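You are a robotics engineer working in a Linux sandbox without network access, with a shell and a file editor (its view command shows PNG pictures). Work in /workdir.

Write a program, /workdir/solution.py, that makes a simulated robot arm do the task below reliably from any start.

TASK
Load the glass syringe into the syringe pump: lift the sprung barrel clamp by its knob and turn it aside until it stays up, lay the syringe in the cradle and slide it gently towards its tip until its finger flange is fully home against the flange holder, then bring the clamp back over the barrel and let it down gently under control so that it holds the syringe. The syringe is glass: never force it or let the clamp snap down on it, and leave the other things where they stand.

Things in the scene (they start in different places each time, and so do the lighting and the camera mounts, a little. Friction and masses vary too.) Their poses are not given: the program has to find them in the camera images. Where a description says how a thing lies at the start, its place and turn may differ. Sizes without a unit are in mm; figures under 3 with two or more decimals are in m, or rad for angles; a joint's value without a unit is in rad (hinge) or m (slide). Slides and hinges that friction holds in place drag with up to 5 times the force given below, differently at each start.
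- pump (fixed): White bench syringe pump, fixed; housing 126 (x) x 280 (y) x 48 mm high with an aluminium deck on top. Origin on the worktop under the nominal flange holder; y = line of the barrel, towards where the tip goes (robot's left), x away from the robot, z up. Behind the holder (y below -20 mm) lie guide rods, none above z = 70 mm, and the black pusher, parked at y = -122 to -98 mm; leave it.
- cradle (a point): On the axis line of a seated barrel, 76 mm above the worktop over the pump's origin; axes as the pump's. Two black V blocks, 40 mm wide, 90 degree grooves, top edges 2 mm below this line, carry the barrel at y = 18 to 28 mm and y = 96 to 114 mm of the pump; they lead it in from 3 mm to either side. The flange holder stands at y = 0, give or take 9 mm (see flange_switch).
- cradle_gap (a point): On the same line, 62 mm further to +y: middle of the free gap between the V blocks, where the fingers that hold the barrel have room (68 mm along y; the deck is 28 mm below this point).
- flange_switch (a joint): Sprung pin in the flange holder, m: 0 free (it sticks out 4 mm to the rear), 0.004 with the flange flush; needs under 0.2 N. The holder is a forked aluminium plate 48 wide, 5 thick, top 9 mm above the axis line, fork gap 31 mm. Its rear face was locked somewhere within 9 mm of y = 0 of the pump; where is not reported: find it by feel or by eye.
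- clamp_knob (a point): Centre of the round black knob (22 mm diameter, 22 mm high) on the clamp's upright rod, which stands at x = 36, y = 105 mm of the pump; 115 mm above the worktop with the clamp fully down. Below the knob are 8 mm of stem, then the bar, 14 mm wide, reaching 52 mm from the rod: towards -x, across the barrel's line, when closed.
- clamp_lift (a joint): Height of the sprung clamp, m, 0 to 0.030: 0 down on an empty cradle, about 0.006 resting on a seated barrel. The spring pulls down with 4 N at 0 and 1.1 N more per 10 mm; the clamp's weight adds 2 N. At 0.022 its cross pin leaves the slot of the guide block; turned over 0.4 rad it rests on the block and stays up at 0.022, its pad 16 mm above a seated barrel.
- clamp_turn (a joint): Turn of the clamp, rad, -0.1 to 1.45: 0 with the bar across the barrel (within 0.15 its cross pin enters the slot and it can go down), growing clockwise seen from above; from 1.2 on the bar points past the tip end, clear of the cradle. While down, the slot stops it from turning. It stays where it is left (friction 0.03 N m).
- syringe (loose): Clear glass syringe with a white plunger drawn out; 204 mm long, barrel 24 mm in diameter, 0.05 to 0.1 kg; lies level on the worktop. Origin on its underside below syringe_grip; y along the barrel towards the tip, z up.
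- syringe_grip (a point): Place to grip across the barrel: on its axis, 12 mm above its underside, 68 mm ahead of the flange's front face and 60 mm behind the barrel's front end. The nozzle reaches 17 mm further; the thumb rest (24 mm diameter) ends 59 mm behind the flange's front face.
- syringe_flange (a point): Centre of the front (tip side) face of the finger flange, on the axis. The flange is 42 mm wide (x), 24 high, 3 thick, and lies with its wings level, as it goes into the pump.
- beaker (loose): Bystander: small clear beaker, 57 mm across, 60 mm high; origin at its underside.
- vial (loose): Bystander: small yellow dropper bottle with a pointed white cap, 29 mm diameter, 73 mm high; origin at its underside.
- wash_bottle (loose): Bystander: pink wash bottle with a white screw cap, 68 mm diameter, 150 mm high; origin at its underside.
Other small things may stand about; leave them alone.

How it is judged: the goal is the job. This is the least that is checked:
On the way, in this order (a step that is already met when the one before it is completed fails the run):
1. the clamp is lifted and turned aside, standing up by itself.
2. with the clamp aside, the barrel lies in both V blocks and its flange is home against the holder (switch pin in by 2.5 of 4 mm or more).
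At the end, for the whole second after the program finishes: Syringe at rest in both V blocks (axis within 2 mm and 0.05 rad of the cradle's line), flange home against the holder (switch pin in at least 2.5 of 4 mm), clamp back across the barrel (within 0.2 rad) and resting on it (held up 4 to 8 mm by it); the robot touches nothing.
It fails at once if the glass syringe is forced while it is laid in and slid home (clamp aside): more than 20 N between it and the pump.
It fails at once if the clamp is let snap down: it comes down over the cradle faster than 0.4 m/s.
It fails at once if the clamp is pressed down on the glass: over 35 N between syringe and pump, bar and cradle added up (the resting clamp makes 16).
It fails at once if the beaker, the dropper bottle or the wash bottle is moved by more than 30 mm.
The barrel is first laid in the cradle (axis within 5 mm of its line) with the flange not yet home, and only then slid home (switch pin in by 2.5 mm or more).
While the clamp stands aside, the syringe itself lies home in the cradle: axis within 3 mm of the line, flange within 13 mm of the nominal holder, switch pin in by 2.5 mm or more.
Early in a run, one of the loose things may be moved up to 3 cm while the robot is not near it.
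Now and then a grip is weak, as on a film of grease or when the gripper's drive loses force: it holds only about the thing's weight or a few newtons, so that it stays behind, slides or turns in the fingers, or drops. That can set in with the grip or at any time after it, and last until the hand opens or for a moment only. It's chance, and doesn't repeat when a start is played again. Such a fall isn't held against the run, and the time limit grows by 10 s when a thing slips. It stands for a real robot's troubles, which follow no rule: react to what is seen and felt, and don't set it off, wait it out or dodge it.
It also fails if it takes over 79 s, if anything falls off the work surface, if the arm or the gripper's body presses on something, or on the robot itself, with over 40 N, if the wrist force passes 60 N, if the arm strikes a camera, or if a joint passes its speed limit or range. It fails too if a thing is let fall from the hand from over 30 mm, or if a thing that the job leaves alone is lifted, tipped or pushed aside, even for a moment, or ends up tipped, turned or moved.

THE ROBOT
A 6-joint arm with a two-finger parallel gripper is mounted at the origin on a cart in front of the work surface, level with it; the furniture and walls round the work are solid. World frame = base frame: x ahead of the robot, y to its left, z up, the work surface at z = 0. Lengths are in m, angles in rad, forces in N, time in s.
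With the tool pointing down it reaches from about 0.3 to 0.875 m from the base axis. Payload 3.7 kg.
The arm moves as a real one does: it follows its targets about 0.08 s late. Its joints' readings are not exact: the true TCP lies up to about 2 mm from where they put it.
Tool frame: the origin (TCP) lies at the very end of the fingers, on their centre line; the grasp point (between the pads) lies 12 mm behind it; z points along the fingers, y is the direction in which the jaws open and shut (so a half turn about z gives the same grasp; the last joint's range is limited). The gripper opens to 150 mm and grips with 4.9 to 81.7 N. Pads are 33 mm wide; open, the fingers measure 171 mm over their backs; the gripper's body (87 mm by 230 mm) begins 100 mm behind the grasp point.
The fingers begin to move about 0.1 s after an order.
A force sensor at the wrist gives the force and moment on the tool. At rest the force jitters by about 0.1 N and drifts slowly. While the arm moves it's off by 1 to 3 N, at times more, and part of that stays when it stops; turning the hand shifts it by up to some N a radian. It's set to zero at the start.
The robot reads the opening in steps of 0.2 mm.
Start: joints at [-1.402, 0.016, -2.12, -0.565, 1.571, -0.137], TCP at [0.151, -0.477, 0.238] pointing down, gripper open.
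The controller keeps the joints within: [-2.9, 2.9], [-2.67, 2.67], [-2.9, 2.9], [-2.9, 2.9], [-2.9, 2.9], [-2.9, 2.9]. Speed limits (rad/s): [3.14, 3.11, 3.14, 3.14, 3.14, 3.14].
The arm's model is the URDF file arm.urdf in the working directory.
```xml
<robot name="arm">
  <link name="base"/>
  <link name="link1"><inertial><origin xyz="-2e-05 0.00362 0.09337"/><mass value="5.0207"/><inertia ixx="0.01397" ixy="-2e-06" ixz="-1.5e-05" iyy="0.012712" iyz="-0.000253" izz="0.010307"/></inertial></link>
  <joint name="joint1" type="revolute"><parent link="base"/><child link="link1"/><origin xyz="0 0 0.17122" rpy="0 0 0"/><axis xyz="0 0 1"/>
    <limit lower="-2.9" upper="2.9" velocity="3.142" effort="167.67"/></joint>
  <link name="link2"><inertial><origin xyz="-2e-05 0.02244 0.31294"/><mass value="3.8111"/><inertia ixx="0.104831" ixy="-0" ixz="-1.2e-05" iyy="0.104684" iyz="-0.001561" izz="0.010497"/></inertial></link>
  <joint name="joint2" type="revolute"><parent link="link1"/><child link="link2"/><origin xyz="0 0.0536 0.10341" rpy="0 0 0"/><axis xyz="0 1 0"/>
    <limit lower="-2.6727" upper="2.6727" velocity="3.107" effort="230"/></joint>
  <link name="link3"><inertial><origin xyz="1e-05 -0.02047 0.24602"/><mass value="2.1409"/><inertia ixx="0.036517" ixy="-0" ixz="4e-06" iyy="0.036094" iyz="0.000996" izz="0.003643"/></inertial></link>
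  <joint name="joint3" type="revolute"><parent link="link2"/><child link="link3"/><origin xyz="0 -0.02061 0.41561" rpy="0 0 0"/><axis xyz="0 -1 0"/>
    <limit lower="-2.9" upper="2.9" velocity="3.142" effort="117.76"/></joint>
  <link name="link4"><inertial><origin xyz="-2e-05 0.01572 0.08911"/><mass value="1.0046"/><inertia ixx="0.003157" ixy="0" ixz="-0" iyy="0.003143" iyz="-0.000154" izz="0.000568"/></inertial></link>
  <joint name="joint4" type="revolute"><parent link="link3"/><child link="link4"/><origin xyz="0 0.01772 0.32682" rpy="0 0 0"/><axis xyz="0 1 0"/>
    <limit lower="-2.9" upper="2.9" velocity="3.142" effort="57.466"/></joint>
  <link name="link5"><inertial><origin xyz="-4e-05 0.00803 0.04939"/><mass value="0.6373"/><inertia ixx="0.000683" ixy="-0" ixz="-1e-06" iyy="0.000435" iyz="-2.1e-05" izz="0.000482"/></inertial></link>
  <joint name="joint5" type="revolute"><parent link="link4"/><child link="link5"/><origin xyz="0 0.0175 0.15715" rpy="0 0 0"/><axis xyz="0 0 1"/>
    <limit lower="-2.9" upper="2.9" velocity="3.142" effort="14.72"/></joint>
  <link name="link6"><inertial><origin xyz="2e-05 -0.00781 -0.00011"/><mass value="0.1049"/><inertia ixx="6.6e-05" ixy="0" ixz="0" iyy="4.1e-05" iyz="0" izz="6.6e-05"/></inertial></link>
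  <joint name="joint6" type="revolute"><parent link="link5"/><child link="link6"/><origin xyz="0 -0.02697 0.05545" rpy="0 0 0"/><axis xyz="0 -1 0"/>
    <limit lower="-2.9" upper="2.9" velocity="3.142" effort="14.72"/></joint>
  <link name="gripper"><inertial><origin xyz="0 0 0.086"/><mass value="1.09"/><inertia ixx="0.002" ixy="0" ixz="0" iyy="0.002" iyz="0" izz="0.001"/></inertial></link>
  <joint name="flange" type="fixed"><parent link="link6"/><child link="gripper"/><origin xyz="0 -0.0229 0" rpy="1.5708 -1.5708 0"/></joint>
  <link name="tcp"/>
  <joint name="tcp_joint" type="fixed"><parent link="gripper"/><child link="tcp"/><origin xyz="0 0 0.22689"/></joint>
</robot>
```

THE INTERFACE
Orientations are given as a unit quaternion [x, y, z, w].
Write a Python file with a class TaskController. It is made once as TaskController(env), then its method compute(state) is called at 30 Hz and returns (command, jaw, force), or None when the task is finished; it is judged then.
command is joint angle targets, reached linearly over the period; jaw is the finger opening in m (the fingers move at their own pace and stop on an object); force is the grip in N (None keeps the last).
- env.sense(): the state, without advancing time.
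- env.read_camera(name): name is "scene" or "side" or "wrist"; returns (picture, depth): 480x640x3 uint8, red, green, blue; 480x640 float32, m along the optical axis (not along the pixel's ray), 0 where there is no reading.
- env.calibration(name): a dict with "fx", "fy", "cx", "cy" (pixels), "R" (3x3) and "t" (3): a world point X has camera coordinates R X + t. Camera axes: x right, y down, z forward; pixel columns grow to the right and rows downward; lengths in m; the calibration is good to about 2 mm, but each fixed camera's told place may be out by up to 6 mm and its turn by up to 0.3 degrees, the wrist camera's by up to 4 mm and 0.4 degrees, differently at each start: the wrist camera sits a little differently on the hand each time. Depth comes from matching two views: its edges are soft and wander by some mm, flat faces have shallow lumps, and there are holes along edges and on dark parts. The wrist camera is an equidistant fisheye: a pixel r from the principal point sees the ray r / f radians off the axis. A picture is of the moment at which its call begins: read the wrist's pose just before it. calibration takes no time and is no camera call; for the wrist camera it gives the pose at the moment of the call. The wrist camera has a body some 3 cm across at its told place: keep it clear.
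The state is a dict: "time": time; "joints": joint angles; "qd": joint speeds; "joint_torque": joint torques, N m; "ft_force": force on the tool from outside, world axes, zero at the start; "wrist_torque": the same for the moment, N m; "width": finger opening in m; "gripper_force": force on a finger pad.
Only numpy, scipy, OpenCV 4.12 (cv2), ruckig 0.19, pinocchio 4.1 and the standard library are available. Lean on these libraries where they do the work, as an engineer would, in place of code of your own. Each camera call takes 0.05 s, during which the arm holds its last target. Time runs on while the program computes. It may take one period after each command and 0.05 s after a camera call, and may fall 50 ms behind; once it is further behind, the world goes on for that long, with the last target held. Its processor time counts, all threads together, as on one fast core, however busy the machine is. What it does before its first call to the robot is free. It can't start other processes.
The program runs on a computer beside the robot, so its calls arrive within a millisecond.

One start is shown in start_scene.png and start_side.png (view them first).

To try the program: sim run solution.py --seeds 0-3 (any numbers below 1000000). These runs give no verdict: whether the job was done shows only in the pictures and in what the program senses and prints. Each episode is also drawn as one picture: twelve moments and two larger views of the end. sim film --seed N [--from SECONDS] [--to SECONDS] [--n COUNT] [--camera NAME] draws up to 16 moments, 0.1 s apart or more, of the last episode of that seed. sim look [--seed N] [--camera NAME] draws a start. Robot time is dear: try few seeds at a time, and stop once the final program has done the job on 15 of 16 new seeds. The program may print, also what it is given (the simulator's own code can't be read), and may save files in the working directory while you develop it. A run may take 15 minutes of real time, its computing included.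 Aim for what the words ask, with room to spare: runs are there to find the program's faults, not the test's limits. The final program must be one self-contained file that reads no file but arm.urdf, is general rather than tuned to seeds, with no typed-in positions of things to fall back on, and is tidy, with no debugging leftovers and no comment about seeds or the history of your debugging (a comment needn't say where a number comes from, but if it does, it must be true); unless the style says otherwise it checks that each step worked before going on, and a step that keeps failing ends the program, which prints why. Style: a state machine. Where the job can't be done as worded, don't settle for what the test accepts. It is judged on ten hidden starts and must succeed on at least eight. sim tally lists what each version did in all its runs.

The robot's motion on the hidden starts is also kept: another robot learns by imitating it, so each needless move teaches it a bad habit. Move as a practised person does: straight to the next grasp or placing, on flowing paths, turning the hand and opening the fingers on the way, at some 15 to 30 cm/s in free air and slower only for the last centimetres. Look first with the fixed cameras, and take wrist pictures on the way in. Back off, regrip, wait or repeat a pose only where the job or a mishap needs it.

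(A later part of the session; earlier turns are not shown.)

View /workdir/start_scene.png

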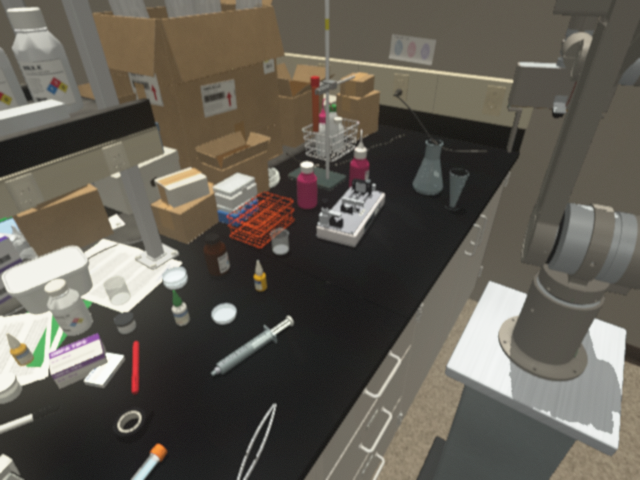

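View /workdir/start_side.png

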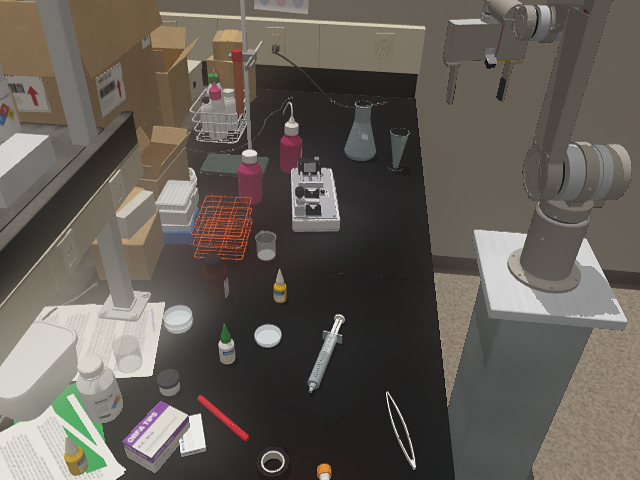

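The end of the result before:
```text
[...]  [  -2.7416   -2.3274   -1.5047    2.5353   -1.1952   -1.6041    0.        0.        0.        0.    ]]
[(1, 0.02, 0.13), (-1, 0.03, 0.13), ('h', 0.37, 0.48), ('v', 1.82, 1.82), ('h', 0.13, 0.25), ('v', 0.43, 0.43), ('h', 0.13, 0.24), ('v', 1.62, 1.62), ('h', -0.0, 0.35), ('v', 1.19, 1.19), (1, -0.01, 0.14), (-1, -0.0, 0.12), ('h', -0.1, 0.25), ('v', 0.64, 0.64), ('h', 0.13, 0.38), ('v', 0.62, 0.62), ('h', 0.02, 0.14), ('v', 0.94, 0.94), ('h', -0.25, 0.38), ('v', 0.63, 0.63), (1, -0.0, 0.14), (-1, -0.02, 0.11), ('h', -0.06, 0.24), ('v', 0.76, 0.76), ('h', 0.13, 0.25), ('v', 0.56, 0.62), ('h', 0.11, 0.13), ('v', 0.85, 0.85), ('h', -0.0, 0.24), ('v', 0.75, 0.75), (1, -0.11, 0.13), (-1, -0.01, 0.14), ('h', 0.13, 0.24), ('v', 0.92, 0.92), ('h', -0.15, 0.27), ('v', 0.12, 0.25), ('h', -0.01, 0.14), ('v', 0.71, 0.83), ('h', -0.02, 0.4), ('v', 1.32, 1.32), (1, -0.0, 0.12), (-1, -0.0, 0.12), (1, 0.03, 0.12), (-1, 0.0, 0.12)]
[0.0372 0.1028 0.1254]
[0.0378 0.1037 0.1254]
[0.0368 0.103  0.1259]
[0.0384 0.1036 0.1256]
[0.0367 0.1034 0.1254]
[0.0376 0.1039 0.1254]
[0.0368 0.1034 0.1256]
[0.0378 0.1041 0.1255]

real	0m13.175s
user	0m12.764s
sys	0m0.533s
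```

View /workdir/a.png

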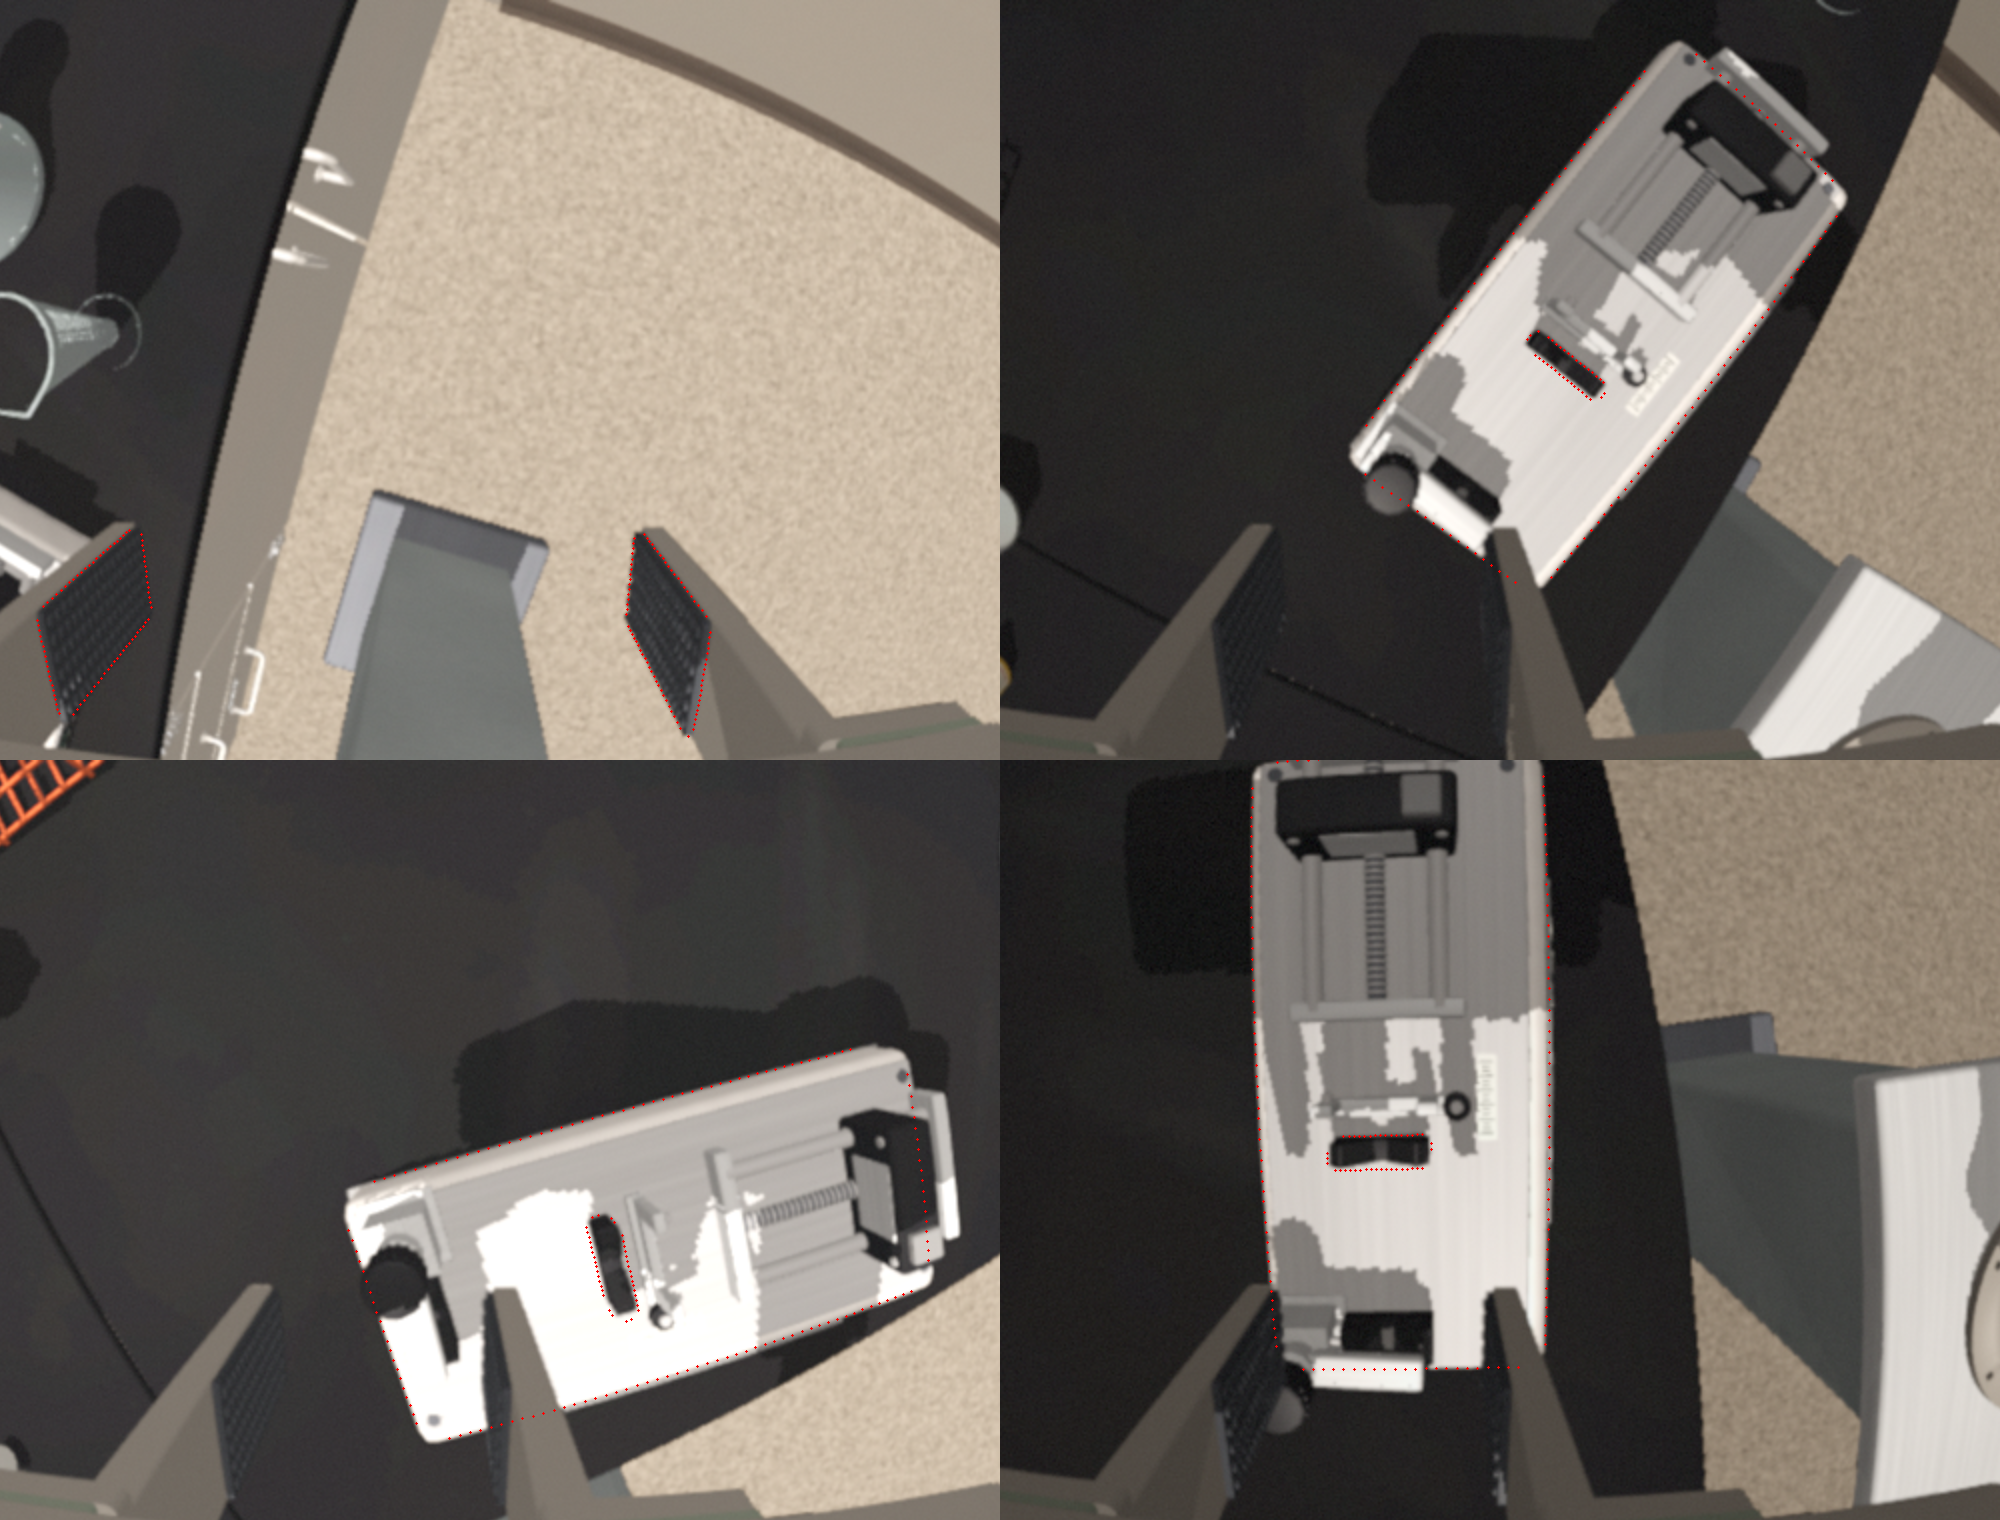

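```bash
cd /workdir; cat > solution.py <<'E'
"""Load a glass syringe into a syringe pump."""
import itertools

import cv2
import numpy as np
import pinocchio as pin
import ruckig

cv2.setNumThreads(1)

DT = 1 / 30
UP = np.array([0.0, 0.0, 1.0])

# Pump, in its own frame (m, rad).
DECK_Z = 0.048
AXIS_Z = 0.076
GAP_Y = 0.062
ROD = np.array([0.036, 0.105, 0.0])
KNOB_TOP = 0.126
KNOB_GRIP_Z = 0.105
KNOB_WIDTH = 0.022
BAR_TOP = 0.096
LIFT_ON_BARREL = 0.006
LIFT_PARKED = 0.022
LIFT_FREE = 0.026
TURN_ASIDE = 1.33

# Syringe. Its frame here lies on the axis, in the flange's front face, y towards the tip.
RADIUS = 0.012
THUMB_Y = -0.059
BARREL_END = 0.128
TIP_Y = 0.145
GRIP_Y = 0.068

# Hand.
FAST, NEAR, SLOW = 0.28, 0.12, 0.04
JAW_KNOB, JAW_BARREL = 0.050, 0.050
GRIP_KNOB, GRIP_BARREL = 50.0, 15.0
TRAVEL_Z = 0.175


def box(xs, ys, zs):
    return np.array(list(itertools.product(xs, ys, zs)), float)


def cylinder(radius, ys):
    angles = np.linspace(0, 2 * np.pi, 24, endpoint=False)
    return np.array([(radius * np.cos(a), y, radius * np.sin(a)) for y in ys for a in angles])


BRIGHT, DARK = -1, 1
PUMP_SOLIDS = [(box((-0.0713, 0.0553), (-0.1518, 0.1288), (0.008, 0.039)), BRIGHT, 5),
               (box((-0.0194, 0.0194), (0.0186, 0.0274), (DECK_Z, 0.072)), DARK, 2)]
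SYRINGE_SOLIDS = [(cylinder(RADIUS, (0, BARREL_END)), BRIGHT, 4),
                  (box((-0.021, 0.021), (-0.003, 0), (-RADIUS, RADIUS)), BRIGHT, 1.5),
                  (cylinder(0.0075, (THUMB_Y, -0.003)), BRIGHT, 4)]
PUMP_PLAN = [(-0.091, 0.075, -0.172, 0.148, -1), (-0.071, 0.055, -0.152, 0.128, 1)]
SYRINGE_PLAN = [(-0.030, 0.030, -0.077, 0.163, -1), (-RADIUS, RADIUS, 0, BARREL_END, 2),
                (-0.005, 0.005, BARREL_END, TIP_Y, 1), (-0.009, 0.009, THUMB_Y, 0, 1),
                (-0.021, 0.021, -0.006, 0.002, 1)]


def frame(position, yaw=0.0, pitch=0.0):
    return pin.SE3(pin.rpy.rpyToMatrix(pitch, 0.0, yaw), np.array(position, float))


def apply(pose, points):
    return np.asarray(points) @ pose.rotation.T + pose.translation


def yaw_of(pose):
    return np.arctan2(-pose.rotation[0, 1], pose.rotation[1, 1])


def wrap(angle):
    return (angle + np.pi) % (2 * np.pi) - np.pi


def deadband(value, width):
    return value - np.clip(value, -width, width)


class Shot:
    def __init__(self, env, name, correction=None):
        calib = env.calibration(name)
        self.rgb, self.depth = env.read_camera(name)
        self.fisheye = name == "wrist"
        self.focal = np.array([calib["fx"], calib["fy"]])
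        self.centre = np.array([calib["cx"], calib["cy"]])
        self.pose = pin.SE3(np.array(calib["R"], float), np.array(calib["t"], float)).inverse()
        if correction is not None:
            self.pose = correction * self.pose
        self.grey = cv2.cvtColor(self.rgb, cv2.COLOR_RGB2GRAY).astype(np.float32)

    def project(self, points):
        p = apply(self.pose.inverse(), points)
        r = np.hypot(p[:, 0], p[:, 1]) + 1e-12
        return self.centre + self.focal * p[:, :2] * (np.arctan2(r, p[:, 2]) / r)[:, None]

    def level(self):
        step = 2 if self.fisheye else 1
        depth = self.depth[::step, ::step]
        v, u = np.nonzero((depth > 0.1) & (depth < 2.0))
        z = depth[v, u]
        x, y = (u * step - self.centre[0]) / self.focal[0], (v * step - self.centre[1]) / self.focal[1]
        scale = z
        if self.fisheye:
            r = np.hypot(x, y) + 1e-9
            scale = z * np.tan(r) / r
        p = apply(self.pose, np.stack([x * scale, y * scale, z], 1))
        keep = (p[:, 0] > 0.2) & (p[:, 0] < 0.9) & (abs(p[:, 1]) < 0.7) & (p[:, 2] > -0.03) & (p[:, 2] < 0.25)
        p, grey = p[keep], self.grey[v[keep] * step, u[keep] * step]
        low = np.flatnonzero(p[:, 2] < 0.025)[::10]
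        basis = np.c_[p[low, :2], np.ones(len(low))]
        plane = np.array([0, 0, np.median(p[low, 2])])
        for tolerance in (0.008, 0.004):
            flat = abs(p[low, 2] - basis @ plane) < tolerance
            plane = np.linalg.lstsq(basis[flat], p[low[flat], 2], rcond=None)[0]
        self.plane = plane
        self.points = p
        self.height = p[:, 2] - p[:, :2] @ plane[:2] - plane[2]
        self.bright = grey > np.median(grey[low[flat]]) + 35
        return self

    def floor(self, position):
        return self.plane @ [position[0], position[1], 1]


def match_plan(xy, votes, plan, yaws, low, high, cell):
    shape = tuple(np.ceil((np.array(high) - low) / cell).astype(int))
    inside = ((xy > low) & (xy < high)).all(1)
    index = np.ravel_multi_index(((xy[inside] - low) / cell).astype(int).T, shape)
    size = shape[0] * shape[1]
    grid = np.bincount(index, votes[inside], size) / np.maximum(np.bincount(index, minlength=size), 1)
    grid = grid.reshape(shape).astype(np.float32)
    x0, x1, y0, y1, _ = plan[0]
    middle = np.array([x0 + x1, y0 + y1, 0]) / 2
    half = int(np.hypot(x1 - x0, y1 - y0) / 2 / cell) + 1
    gx, gy = np.mgrid[-half:half + 1, -half:half + 1] * cell
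    best_score, best = -np.inf, None
    for yaw in yaws:
        x = np.cos(yaw) * gx + np.sin(yaw) * gy + middle[0]
        y = np.cos(yaw) * gy - np.sin(yaw) * gx + middle[1]
        kernel = np.zeros(x.shape, np.float32)
        for x0, x1, y0, y1, weight in plan:
            kernel[(x > x0) & (x < x1) & (y > y0) & (y < y1)] = weight
        scores = cv2.filter2D(grid, -1, kernel / abs(kernel).sum(), borderType=cv2.BORDER_CONSTANT)
        _, score, _, (j, i) = cv2.minMaxLoc(scores)
        if score > best_score:
            best_score = score
            best = frame([low[0] + (i + 0.5) * cell, low[1] + (j + 0.5) * cell, 0], yaw) * frame(-middle)
    return best, best_score


def outline(shot, solids, pose):
    points, tangents, signs = [], [], []
    for corners, sign, spacing in solids:
        p = apply(shot.pose.inverse() * pose, corners)
        hull = corners[cv2.convexHull((p[:, :2] / p[:, 2:]).astype(np.float32), returnPoints=False).ravel()]
        pixels = shot.project(apply(pose, hull))
        lengths = np.linalg.norm(np.roll(pixels, -1, 0) - pixels, axis=1)
        for a, b, length in zip(hull, np.roll(hull, -1, 0), lengths):
            along = np.arange(spacing, length - spacing, spacing) / length
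            points.append(a + along[:, None] * (b - a))
            tangents.append(np.tile(sign * (b - a) / np.linalg.norm(b - a), (len(along), 1)))
    return np.vstack(points), np.vstack(tangents)


def fit_outline(shot, solids, guess, sigma, reaches):
    pose, sigma, eps = guess, np.array(sigma), 1e-5
    for reach in reaches:
        points, tangents = outline(shot, solids, pose)
        pixels = shot.project(apply(pose, points))
        u, v = np.round(pixels).astype(int).T
        seen = shot.depth[v.clip(0, 479), u.clip(0, 639)]
        expected = apply(shot.pose.inverse() * pose, points)[:, 2]
        visible = (u > 2) & (u < 637) & (v > 2) & (v < 477) & ((seen == 0) | (seen > expected - 0.035))
        if visible.sum() < 20:
            return pose, 0.0
        points, tangents, pixels = points[visible], tangents[visible], pixels[visible]
        normals = (shot.project(apply(pose, points + eps * tangents)) - pixels)[:, ::-1] * [1, -1]
        normals /= np.linalg.norm(normals, axis=1, keepdims=True)
        steps = np.arange(-reach - 1, reach + 1.1, 0.25)
        probes = (pixels[:, None] + normals[:, None] * steps[:, None]).astype(np.float32)
        profile = cv2.remap(shot.grey, probes, None, cv2.INTER_CUBIC, borderMode=cv2.BORDER_REPLICATE)
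        rise = profile[:, 8:] - profile[:, :-8]
        found = rise.max(1) > 18
        if reach > 3:
            rise = rise / (profile[:, 8:] + profile[:, :-8] + 40)
        offsets = steps[4:-4][rise.argmax(1)]
        jacobian = np.stack([((shot.project(apply(pose * pin.exp6(eps * axis), points)) - pixels) * normals).sum(1)
                             for axis in np.eye(6)], 1) / eps * sigma
        drift = pin.log6(guess.inverse() * pose).vector / sigma
        step = np.zeros(6)
        for scale in np.geomspace(reach, max(reach / 6, 0.6), 6):
            weight = 2 * found / (1 + ((offsets - jacobian @ step) / scale) ** 2)
            step = np.linalg.solve(jacobian.T * weight @ jacobian + np.eye(6), jacobian.T * weight @ offsets - drift)
        pose = pose * pin.exp6(step * sigma)
    return pose, np.mean(found & (abs(offsets - jacobian @ step) < 1.5))


REACH = ((0.2, -0.65), (0.85, 0.65))


def find_pump(shots):
    xy = np.vstack([s.points[:, :2] for s in shots])
    votes = np.concatenate([((s.height > 0.03) & (s.height < 0.11)) * (0.5 + 0.5 * s.bright) - (s.height < 0.012)
                            for s in shots])
    pose, _ = match_plan(xy[::3], votes[::3], PUMP_PLAN, np.arange(-1.2, 1.21, 0.1), *REACH, 0.01)
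    at = pose.translation[:2]
    return match_plan(xy, votes, PUMP_PLAN, yaw_of(pose) + np.arange(-0.12, 0.121, 0.02), at - 0.2, at + 0.2, 0.004)


def find_syringe(shots, near=None):
    xy = np.vstack([s.points[:, :2] for s in shots])
    votes = np.concatenate([np.where(s.bright & (s.height > 0.004) & (s.height < 0.036), 1.0, -1.0) for s in shots])
    if near is None:
        pose, score = match_plan(xy, votes, SYRINGE_PLAN, np.arange(-np.pi, np.pi, np.pi / 32), *REACH, 0.004)
    else:
        at = apply(near, [0, 0.043, 0])[:2]
        pose, score = match_plan(xy, votes, SYRINGE_PLAN, yaw_of(near) + np.arange(-0.48, 0.49, 0.06),
                                 at - 0.17, at + 0.17, 0.004)
    return frame(RADIUS * UP) * pose, score


def refine_pump(shot, guess):
    guess = frame([*guess.translation[:2], shot.floor(apply(guess, [0, GAP_Y, 0]))], yaw_of(guess))
    return fit_outline(shot, PUMP_SOLIDS, guess, (0.01, 0.01, 1e-6, 1e-6, 1e-6, 0.05), (14, 8, 4, 2))


def measure_clamp(shot, pump):
    p = apply(pump.inverse(), shot.points) - ROD
    r = np.hypot(p[:, 0], p[:, 1])
    top = p[(r < 0.008) & (p[:, 2] > KNOB_TOP - 0.005) & (p[:, 2] < KNOB_TOP + 0.035), 2]
    lift = np.median(top) - KNOB_TOP
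    bar = p[(r > 0.025) & (r < 0.05) & (abs(p[:, 2] - BAR_TOP - lift) < 0.003)]
    angles = np.arctan2(bar[:, 1], -bar[:, 0])
    return lift, np.median(angles[(angles > -0.5) & (angles < 1.85)])


def measure_holder(shot, pump):
    p = apply(pump.inverse(), shot.points)
    plate = p[(abs(p[:, 0]) < 0.012) & (abs(p[:, 1]) < 0.016) & (p[:, 2] > DECK_Z + 0.006) & (p[:, 2] < 0.09)]
    return np.clip(np.median(plate[:, 1]) - 0.0025, -0.009, 0.009)


class Arm:
    def __init__(self):
        self.model = pin.buildModelFromUrdf("arm.urdf")
        self.data = self.model.createData()
        self.tcp = self.model.getFrameId("tcp")

    def forward(self, joints):
        pin.framesForwardKinematics(self.model, self.data, np.asarray(joints, float))
        return self.data.oMf[self.tcp].copy()

    def inverse(self, tool, joints):
        for _ in range(4):
            now = self.forward(joints)
            error = np.r_[tool.translation - now.translation, pin.log3(tool.rotation @ now.rotation.T)]
            jac = pin.computeFrameJacobian(self.model, self.data, joints, self.tcp, pin.LOCAL_WORLD_ALIGNED)
            joints = joints + np.linalg.solve(jac.T @ jac + 1e-6 * np.eye(6), jac.T @ error)
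        return joints


def tool_frame(hand):
    return pin.SE3(pin.rpy.rpyToMatrix(np.pi, hand[4], hand[3]), hand[:3].copy())


class Motion:
    def __init__(self, tool):
        self.goal = np.r_[tool.translation, np.arctan2(tool.rotation[1, 0], tool.rotation[0, 0]), 0.0]
        self.strokes = []
        self.clock = 0.0

    def to(self, position, speed, heading=None, tilt=None, duration=None):
        goal = np.r_[position, self.goal[3] if heading is None else heading, self.goal[4] if tilt is None else tilt]
        delta = goal - self.goal
        span = np.array([np.linalg.norm(delta[:3]), np.linalg.norm(delta[3:])]) + 1e-4
        request = ruckig.InputParameter(1)
        request.current_position, request.target_position = [1.0], [0.0]
        request.max_velocity = [min([speed, 1.4] / span)]
        request.max_acceleration = [min([0.7, 4.0] / span)]
        request.max_jerk = [min([4.0, 25.0] / span)]
        request.minimum_duration = duration
        profile = ruckig.Trajectory(1)
        ruckig.Ruckig(1).calculate(request, profile)
        self.strokes.append((self.clock, profile, delta))
        self.goal = goal

    def by(self, shift, speed, **options):
        self.to(self.goal[:3] + shift, speed, **options)

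    def nudge(self, shift):
        self.goal[:3] += shift

    def halt(self):
        self.goal, self.strokes = self.hand(), []

    def remaining(self):
        return max((start + profile.duration - self.clock for start, profile, _ in self.strokes), default=0.0)

    def hand(self):
        return self.goal - sum(profile.at_time(self.clock - start)[0][0] * delta
                               for start, profile, delta in self.strokes)

    def advance(self):
        self.clock += DT
        self.strokes = [s for s in self.strokes if s[0] + s[1].duration > self.clock]
        return self.hand()


class TaskController:
    def __init__(self, env):
        self.env = env
        self.arm = Arm()
        self.state = env.sense()
        self.joints = np.array(self.state["joints"], float)
        self.motion = Motion(self.arm.forward(self.joints))
        self.jaw, self.grip = self.state["width"], GRIP_KNOB
        self.mount = pin.SE3.Identity()
        self.machine = self.run()

    def compute(self, state):
        self.state = state
        try:
            next(self.machine)
        except StopIteration:
            return None
        self.joints = self.arm.inverse(tool_frame(self.motion.advance()), self.joints)
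        return self.joints, self.jaw, self.grip

    def run(self):
        step = self.survey
        while step is not None:
            print(f"{self.state['time']:5.1f} s  {step.__name__}")
            self.step = step.__name__
            step = yield from step()

    def tool(self):
        return self.arm.forward(self.state["joints"])

    def force(self):
        return self.state["ft_force"] - self.zero

    def look(self):
        self.state = self.env.sense()
        tool = self.tool()
        return Shot(self.env, "wrist", tool * self.mount * tool.inverse()).level()

    def until(self, lead=0.0):
        while self.motion.remaining() > lead:
            yield

    def pause(self, seconds):
        for _ in range(round(seconds / DT)):
            yield

    def float_on_knob(self, lead=0.0):
        while self.motion.remaining() > lead:
            self.give_way()
            yield

    def give_way(self):
        self.motion.nudge(np.clip(0.0008 * deadband(self.force(), 1.0), -0.008, 0.008) * [DT, DT, 0])

    def close_on(self, width, grip, comply=False):
        self.jaw, self.grip = 0.0, grip
        widths = []
        for i in range(45):
            yield
            if i == 3:
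                self.zero = self.state["ft_force"].copy()
            if comply and i > 3:
                self.give_way()
            widths.append(self.state["width"])
            if len(widths) > 6 and np.ptp(widths[-3:]) < 0.0003:
                break
        print('width', widths[-1], self.state['gripper_force'])
        return abs(widths[-1] - width) < 0.003

    def let_go(self, jaw):
        self.jaw = jaw
        for _ in range(30):
            if self.state["width"] > 0.032:
                break
            yield

    def survey(self):
        shot, tool, half = Shot(self.env, "wrist"), self.tool(), self.state["width"] / 2
        pads = [(box((-0.0152, 0.0152), (side * (half + 0.0011), side * (half + 0.0032)), (-0.0642, 0.0004)), DARK, 2.5)
                for side in (-1, 1)]
        seen, quality = fit_outline(shot, pads, tool, [0.003] * 3 + [0.003] * 3, (12, 6, 3, 2))
        self.mount = seen.inverse() * tool
        print('mount', pin.log6(self.mount).vector.round(4), quality)
        shots = [Shot(self.env, name).level() for name in ("side", "scene")]
        self.pump, a = find_pump(shots)
        self.syringe, b = find_syringe(shots)
        print('coarse', self.pump.translation, yaw_of(self.pump), a, self.syringe.translation, yaw_of(self.syringe), b)
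        yield
        return self.reach_knob

    def knob(self, lift):
        return apply(self.pump, ROD + (KNOB_GRIP_Z + lift) * UP)

    def knob_heading(self, turn):
        return yaw_of(self.pump) - np.pi / 2 + TURN_ASIDE - turn

    def reach_knob(self):
        self.jaw = JAW_KNOB
        self.motion.to(self.knob(0.085), FAST, self.knob_heading(0))
        yield from self.until(0.35)
        self.motion.by(-0.04 * UP, NEAR)
        yield from self.until(0.4)
        shot = self.look()
        self.pump, q = refine_pump(shot, self.pump)
        self.lift, self.turn = measure_clamp(shot, self.pump)
        print('pump', self.pump.translation, yaw_of(self.pump), q, self.lift, self.turn, measure_holder(shot, self.pump))
        self.motion.to(self.knob(0.045), NEAR, self.knob_heading(self.turn))
        self.motion.to(self.knob(0), NEAR)
        yield from self.until()
        yield from self.close_on(KNOB_WIDTH, GRIP_KNOB, True)
        return self.open_clamp

    def set_clamp_down(self, z):
        self.motion.by((z + 0.001 - self.motion.goal[2]) * UP, SLOW)
        yield from self.float_on_knob(0.1)
        while self.force()[2] < -2.5 and self.motion.goal[2] > z - 0.004:
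            self.motion.nudge(-0.005 * DT * UP)
            self.give_way()
            yield
        print('down', self.tool().translation[2] - z, self.force(), self.tool().translation - self.knob(0))

    def open_clamp(self):
        base = self.motion.goal[2]
        self.motion.by(LIFT_FREE * UP, 0.06)
        yield from self.float_on_knob(0.05)
        self.motion.by(0, SLOW, heading=self.knob_heading(TURN_ASIDE))
        yield from self.float_on_knob(0.25)
        yield from self.set_clamp_down(base + LIFT_PARKED)
        yield from self.let_go(JAW_BARREL)
        self.motion.by((TRAVEL_Z - self.motion.goal[2]) * UP, FAST)
        yield from self.until(0.2)
        shot = self.look()
        self.pump, q = refine_pump(shot, self.pump)
        self.lift, self.turn = measure_clamp(shot, self.pump)
        self.holder = measure_holder(shot, self.pump)
        print('pump', self.pump.translation, yaw_of(self.pump), q, self.lift, self.turn, self.holder)
        return self.pick

    def pick(self):
        grip_y = min(GRIP_Y, GAP_Y + 0.002 - self.holder)
        at = apply(self.syringe, [0, grip_y, 0])
        self.motion.to([*at[:2], 0.13], FAST, yaw_of(self.syringe) - np.pi / 2)
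        yield from self.until(0.45)
        self.motion.by(-0.07 * UP, NEAR)
        yield from self.until(0.55)
        shot = self.look()
        guess, score = find_syringe([shot], self.syringe)
        guess = frame(shot.floor(at) * UP) * guess
        self.syringe, q = fit_outline(shot, SYRINGE_SOLIDS, guess, (0.005, 0.005, 1e-6, 1e-6, 1e-6, 0.05), (9, 5, 3, 2))
        print('syr', guess.translation, yaw_of(guess), score, self.syringe.translation, yaw_of(self.syringe), q)
        at = apply(self.syringe, [0, grip_y, -0.008])
        self.motion.to([*at[:2], self.motion.goal[2]], NEAR, yaw_of(self.syringe) - np.pi / 2)
        yield from self.until(0.35)
        self.motion.to(at, NEAR)
        yield from self.until()
        yield from self.close_on(2 * RADIUS, GRIP_BARREL)
        self.held = self.tool().inverse() * self.syringe
        return self.carry

    def seat(self, back, up):
        return (self.pump * frame([0, self.holder - back, AXIS_Z + up]) * self.held.inverse()).translation

    def carry(self):
        self.motion.by((TRAVEL_Z - self.motion.goal[2]) * UP, FAST)
        yield from self.until(0.6)
        self.motion.to([*self.seat(0.011, 0)[:2], TRAVEL_Z], FAST, yaw_of(self.pump) - np.pi / 2)
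        yield from self.until(0.35)
        self.motion.to(self.seat(0.011, 0.03), NEAR)
        yield from self.until(0.45)
        self.look()
        self.motion.to(self.seat(0.011, 0.003), SLOW)
        yield from self.until(0.1)
        return self.lay

    def lay(self):
        yield from self.pause(0.2)
        self.zero = self.state["ft_force"].copy()
        while self.force()[2] < 1.5 and self.motion.goal[2] > self.seat(0, -0.004)[2]:
            self.motion.nudge(-0.005 * DT * UP)
            self.give_way()
            yield
        print('laid', self.tool().translation - self.seat(0.011, 0), self.force())
        yield from self.pause(0.3)
        return self.slide

    def slide(self):
        ahead = self.pump.rotation[:, 1]
        while self.force() @ ahead > -4 and (self.motion.goal[:3] - self.seat(0, 0)) @ ahead < 0.005:
            self.motion.nudge(0.007 * DT * ahead + 0.0008 * DT * (self.force()[2] - 1) * UP)
            yield
        print('home', self.tool().translation - self.seat(0, 0), self.force())
        yield from self.pause(0.3)
        self.look()
        yield from self.let_go(JAW_KNOB)
        self.motion.by((0.165 - self.motion.goal[2]) * UP, FAST)
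        yield from self.until(0.25)
        self.motion.to([*self.knob(0)[:2], 0.165], FAST, self.knob_heading(self.turn))
        yield from self.until(0.55)
        self.look()
        yield from self.until(0.2)
        self.motion.to(self.knob(LIFT_PARKED), NEAR)
        yield from self.until()
        yield from self.close_on(KNOB_WIDTH, GRIP_KNOB, True)
        return self.close_clamp

    def close_clamp(self):
        base = self.motion.goal[2] - LIFT_PARKED
        self.motion.by((LIFT_FREE - LIFT_PARKED) * UP, SLOW)
        yield from self.float_on_knob(0.15)
        self.motion.by(0, SLOW, heading=self.knob_heading(0))
        yield from self.float_on_knob()
        self.look()
        yield from self.set_clamp_down(base + LIFT_ON_BARREL)
        yield from self.let_go(JAW_KNOB)
        self.motion.by(0.05 * UP, FAST)
        yield from self.until()
        print(measure_clamp(self.look(), self.pump))
E
cat > dev/wrap.py <<'E'

import pickle, time as _t, traceback
np.set_printoptions(precision=4, suppress=True, linewidth=200)
class _Env:
    def __init__(s, env): s.e=env; s.shots=[]; s.sense=env.sense; s.calibration=env.calibration
    def read_camera(s, n):
        st=s.e.sense(); c=s.e.calibration(n); r=s.e.read_camera(n); s.shots.append((n,st,c)+tuple(r)); return r
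_Base=TaskController
class TaskController(_Base):
    def __init__(s, env):
        super().__init__(_Env(env)); s.log=[]
    def compute(s, st):
        try: r=super().compute(st)
        except Exception: traceback.print_exc(); print(traceback.format_exc()); r=None
        name=getattr(s.machine.gi_yieldfrom,'__name__','') if s.machine.gi_frame else ''
        s.log.append((name,st,s.motion.hand().copy(),s.arm.forward(st['joints']).translation.copy()))
        if r is not None and 'inject' in globals(): r=inject(s,name,st,r)
        if r is None:
            fn='data/r_%d.pkl'%(s.env.calibration('side')['t'][0]*1e5); print(fn)
            pickle.dump(dict(log=s.log,shots=s.env.shots,**{k:getattr(s,k,None) for k in('pump','mount','held','holder','syringe')}),open(fn,'wb'))
        return r
E
cat > dev/go.sh <<'E'
cd /workdir; cat solution.py dev/wrap.py $2 > dev/logged.py; sim run dev/logged.py --seeds $1
E
bash dev/go.sh 0-1
```

```text
seed 0: ran (25.44 s, 0.29 s of it while the program computed)
  peaks (forces smoothed over 0.04 s; joint_speed as a share of its limit): {'wrist_N': 11.32, 'joint_speed': 0.44}
  printed:
      0.0 s  survey
    mount [ 0.0022 -0.0027  0.0012 -0.0022  0.0003  0.0023] 0.7572254335260116
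    coarse [ 0.4414 -0.0687  0.    ] -0.19999999999999904 0.6185582876205444 [0.5184 0.2938 0.012 ] 0.19634954084936584 0.802316427230835
      0.5 s  reach_knob
    pump [ 0.4424 -0.0781  0.0017] -0.2115485355506925 0.9 -0.0009417868134006802 0.05578910732659266 0.006526233945880288
    width 0.021432 50.0000524520874
      4.4 s  open_clamp
    down -0.00033173458690161084 [-3.2335  1.7272 -1.3686] [0.0005 0.0001 0.0217]
    pump [ 0.4422 -0.0788  0.0016] -0.2148618655397947 0.9885057471264368 0.021058503971109643 1.2943871580698358 0.006273801988273374
      7.6 s  pick
    syr [0.5224 0.2818 0.0135] 0.19634954084936584 0.884307861328125 [0.5231 0.2802 0.0135] 0.22096239999533993 0.9352941176470588
    width 0.023712 15.000140815973282
     10.8 s  carry
     14.4 s  lay
    laid [ 0.0002  0.     -0.0005] [-1.8044 -0.001   4.2058]
     15.7 s  slide
    home [ 0.0001 -0.     -0.0004] [-0.9492 -3.9861  1.5409]
    width 0.021432 49.99992370605469
     20.3 s  close_clamp
    down -0.000373958760308879 [-2.2999 -1.9605 -2.2529] [0.0006 0.0005 0.0056]
    (np.float64(0.004604166950528538), np.float64(0.059674398531966814))
    data/r_53626.pkl
seed 1: ran (25.34 s, 0.29 s of it while the program computed)
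  peaks (forces smoothed over 0.04 s; joint_speed as a share of its limit): {'wrist_N': 9.61, 'joint_speed': 0.47}
  printed:
      0.0 s  survey
    mount [ 0.0015  0.0011  0.0007 -0.0004  0.0004  0.0017] 0.7514450867052023
    coarse [ 0.6299 -0.0463  0.    ] 0.2000000000000013 0.6656902432441711 [0.4587 0.1788 0.012 ] -0.6872233929727645 0.6866331696510315
      0.5 s  reach_knob
    pump [ 0.632  -0.0532  0.    ] 0.19889034341607972 0.8235294117647058 -0.00026180745714679543 -0.002500286655510227 -0.002517941551071543
    width 0.021432 49.99929070472717
      4.8 s  open_clamp
    down -0.00046580944330021357 [-2.7228 -0.4893 -1.2677] [0.0008 0.0014 0.0215]
    pump [ 0.6324 -0.053   0.0001] 0.19773513566941608 0.8895348837209303 0.021513923546934405 1.3204321705968884 -0.0029236193476451767
      8.2 s  pick
    syr [0.4827 0.1748 0.0116] -0.6872233929727645 0.7851735949516296 [0.4827 0.1729 0.0116] -0.6787384585292555 0.8035714285714286
    width 0.023712 14.99972552061081
     11.1 s  carry
     14.2 s  lay
    laid [ 0.0004 -0.     -0.0003] [1.0318 0.2285 1.7253]
     15.5 s  slide
    home [-0.0004 -0.0007  0.0006] [ 2.1446 -4.0334 -0.7086]
    width 0.021432 49.99073088169098
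     20.1 s  close_clamp
    down -0.0007028469619221323 [-2.3743 -1.6408 -2.2282] [ 0.0006 -0.0002  0.0053]
    (np.float64(0.005051165107523736), np.float64(0.008721962163568927))
    data/r_53245.pkl
seed 0 drawn, picture: /workdir/pics/film_12_0.png
seed 1 drawn, picture: /workdir/pics/film_12_1.png
2 run
```

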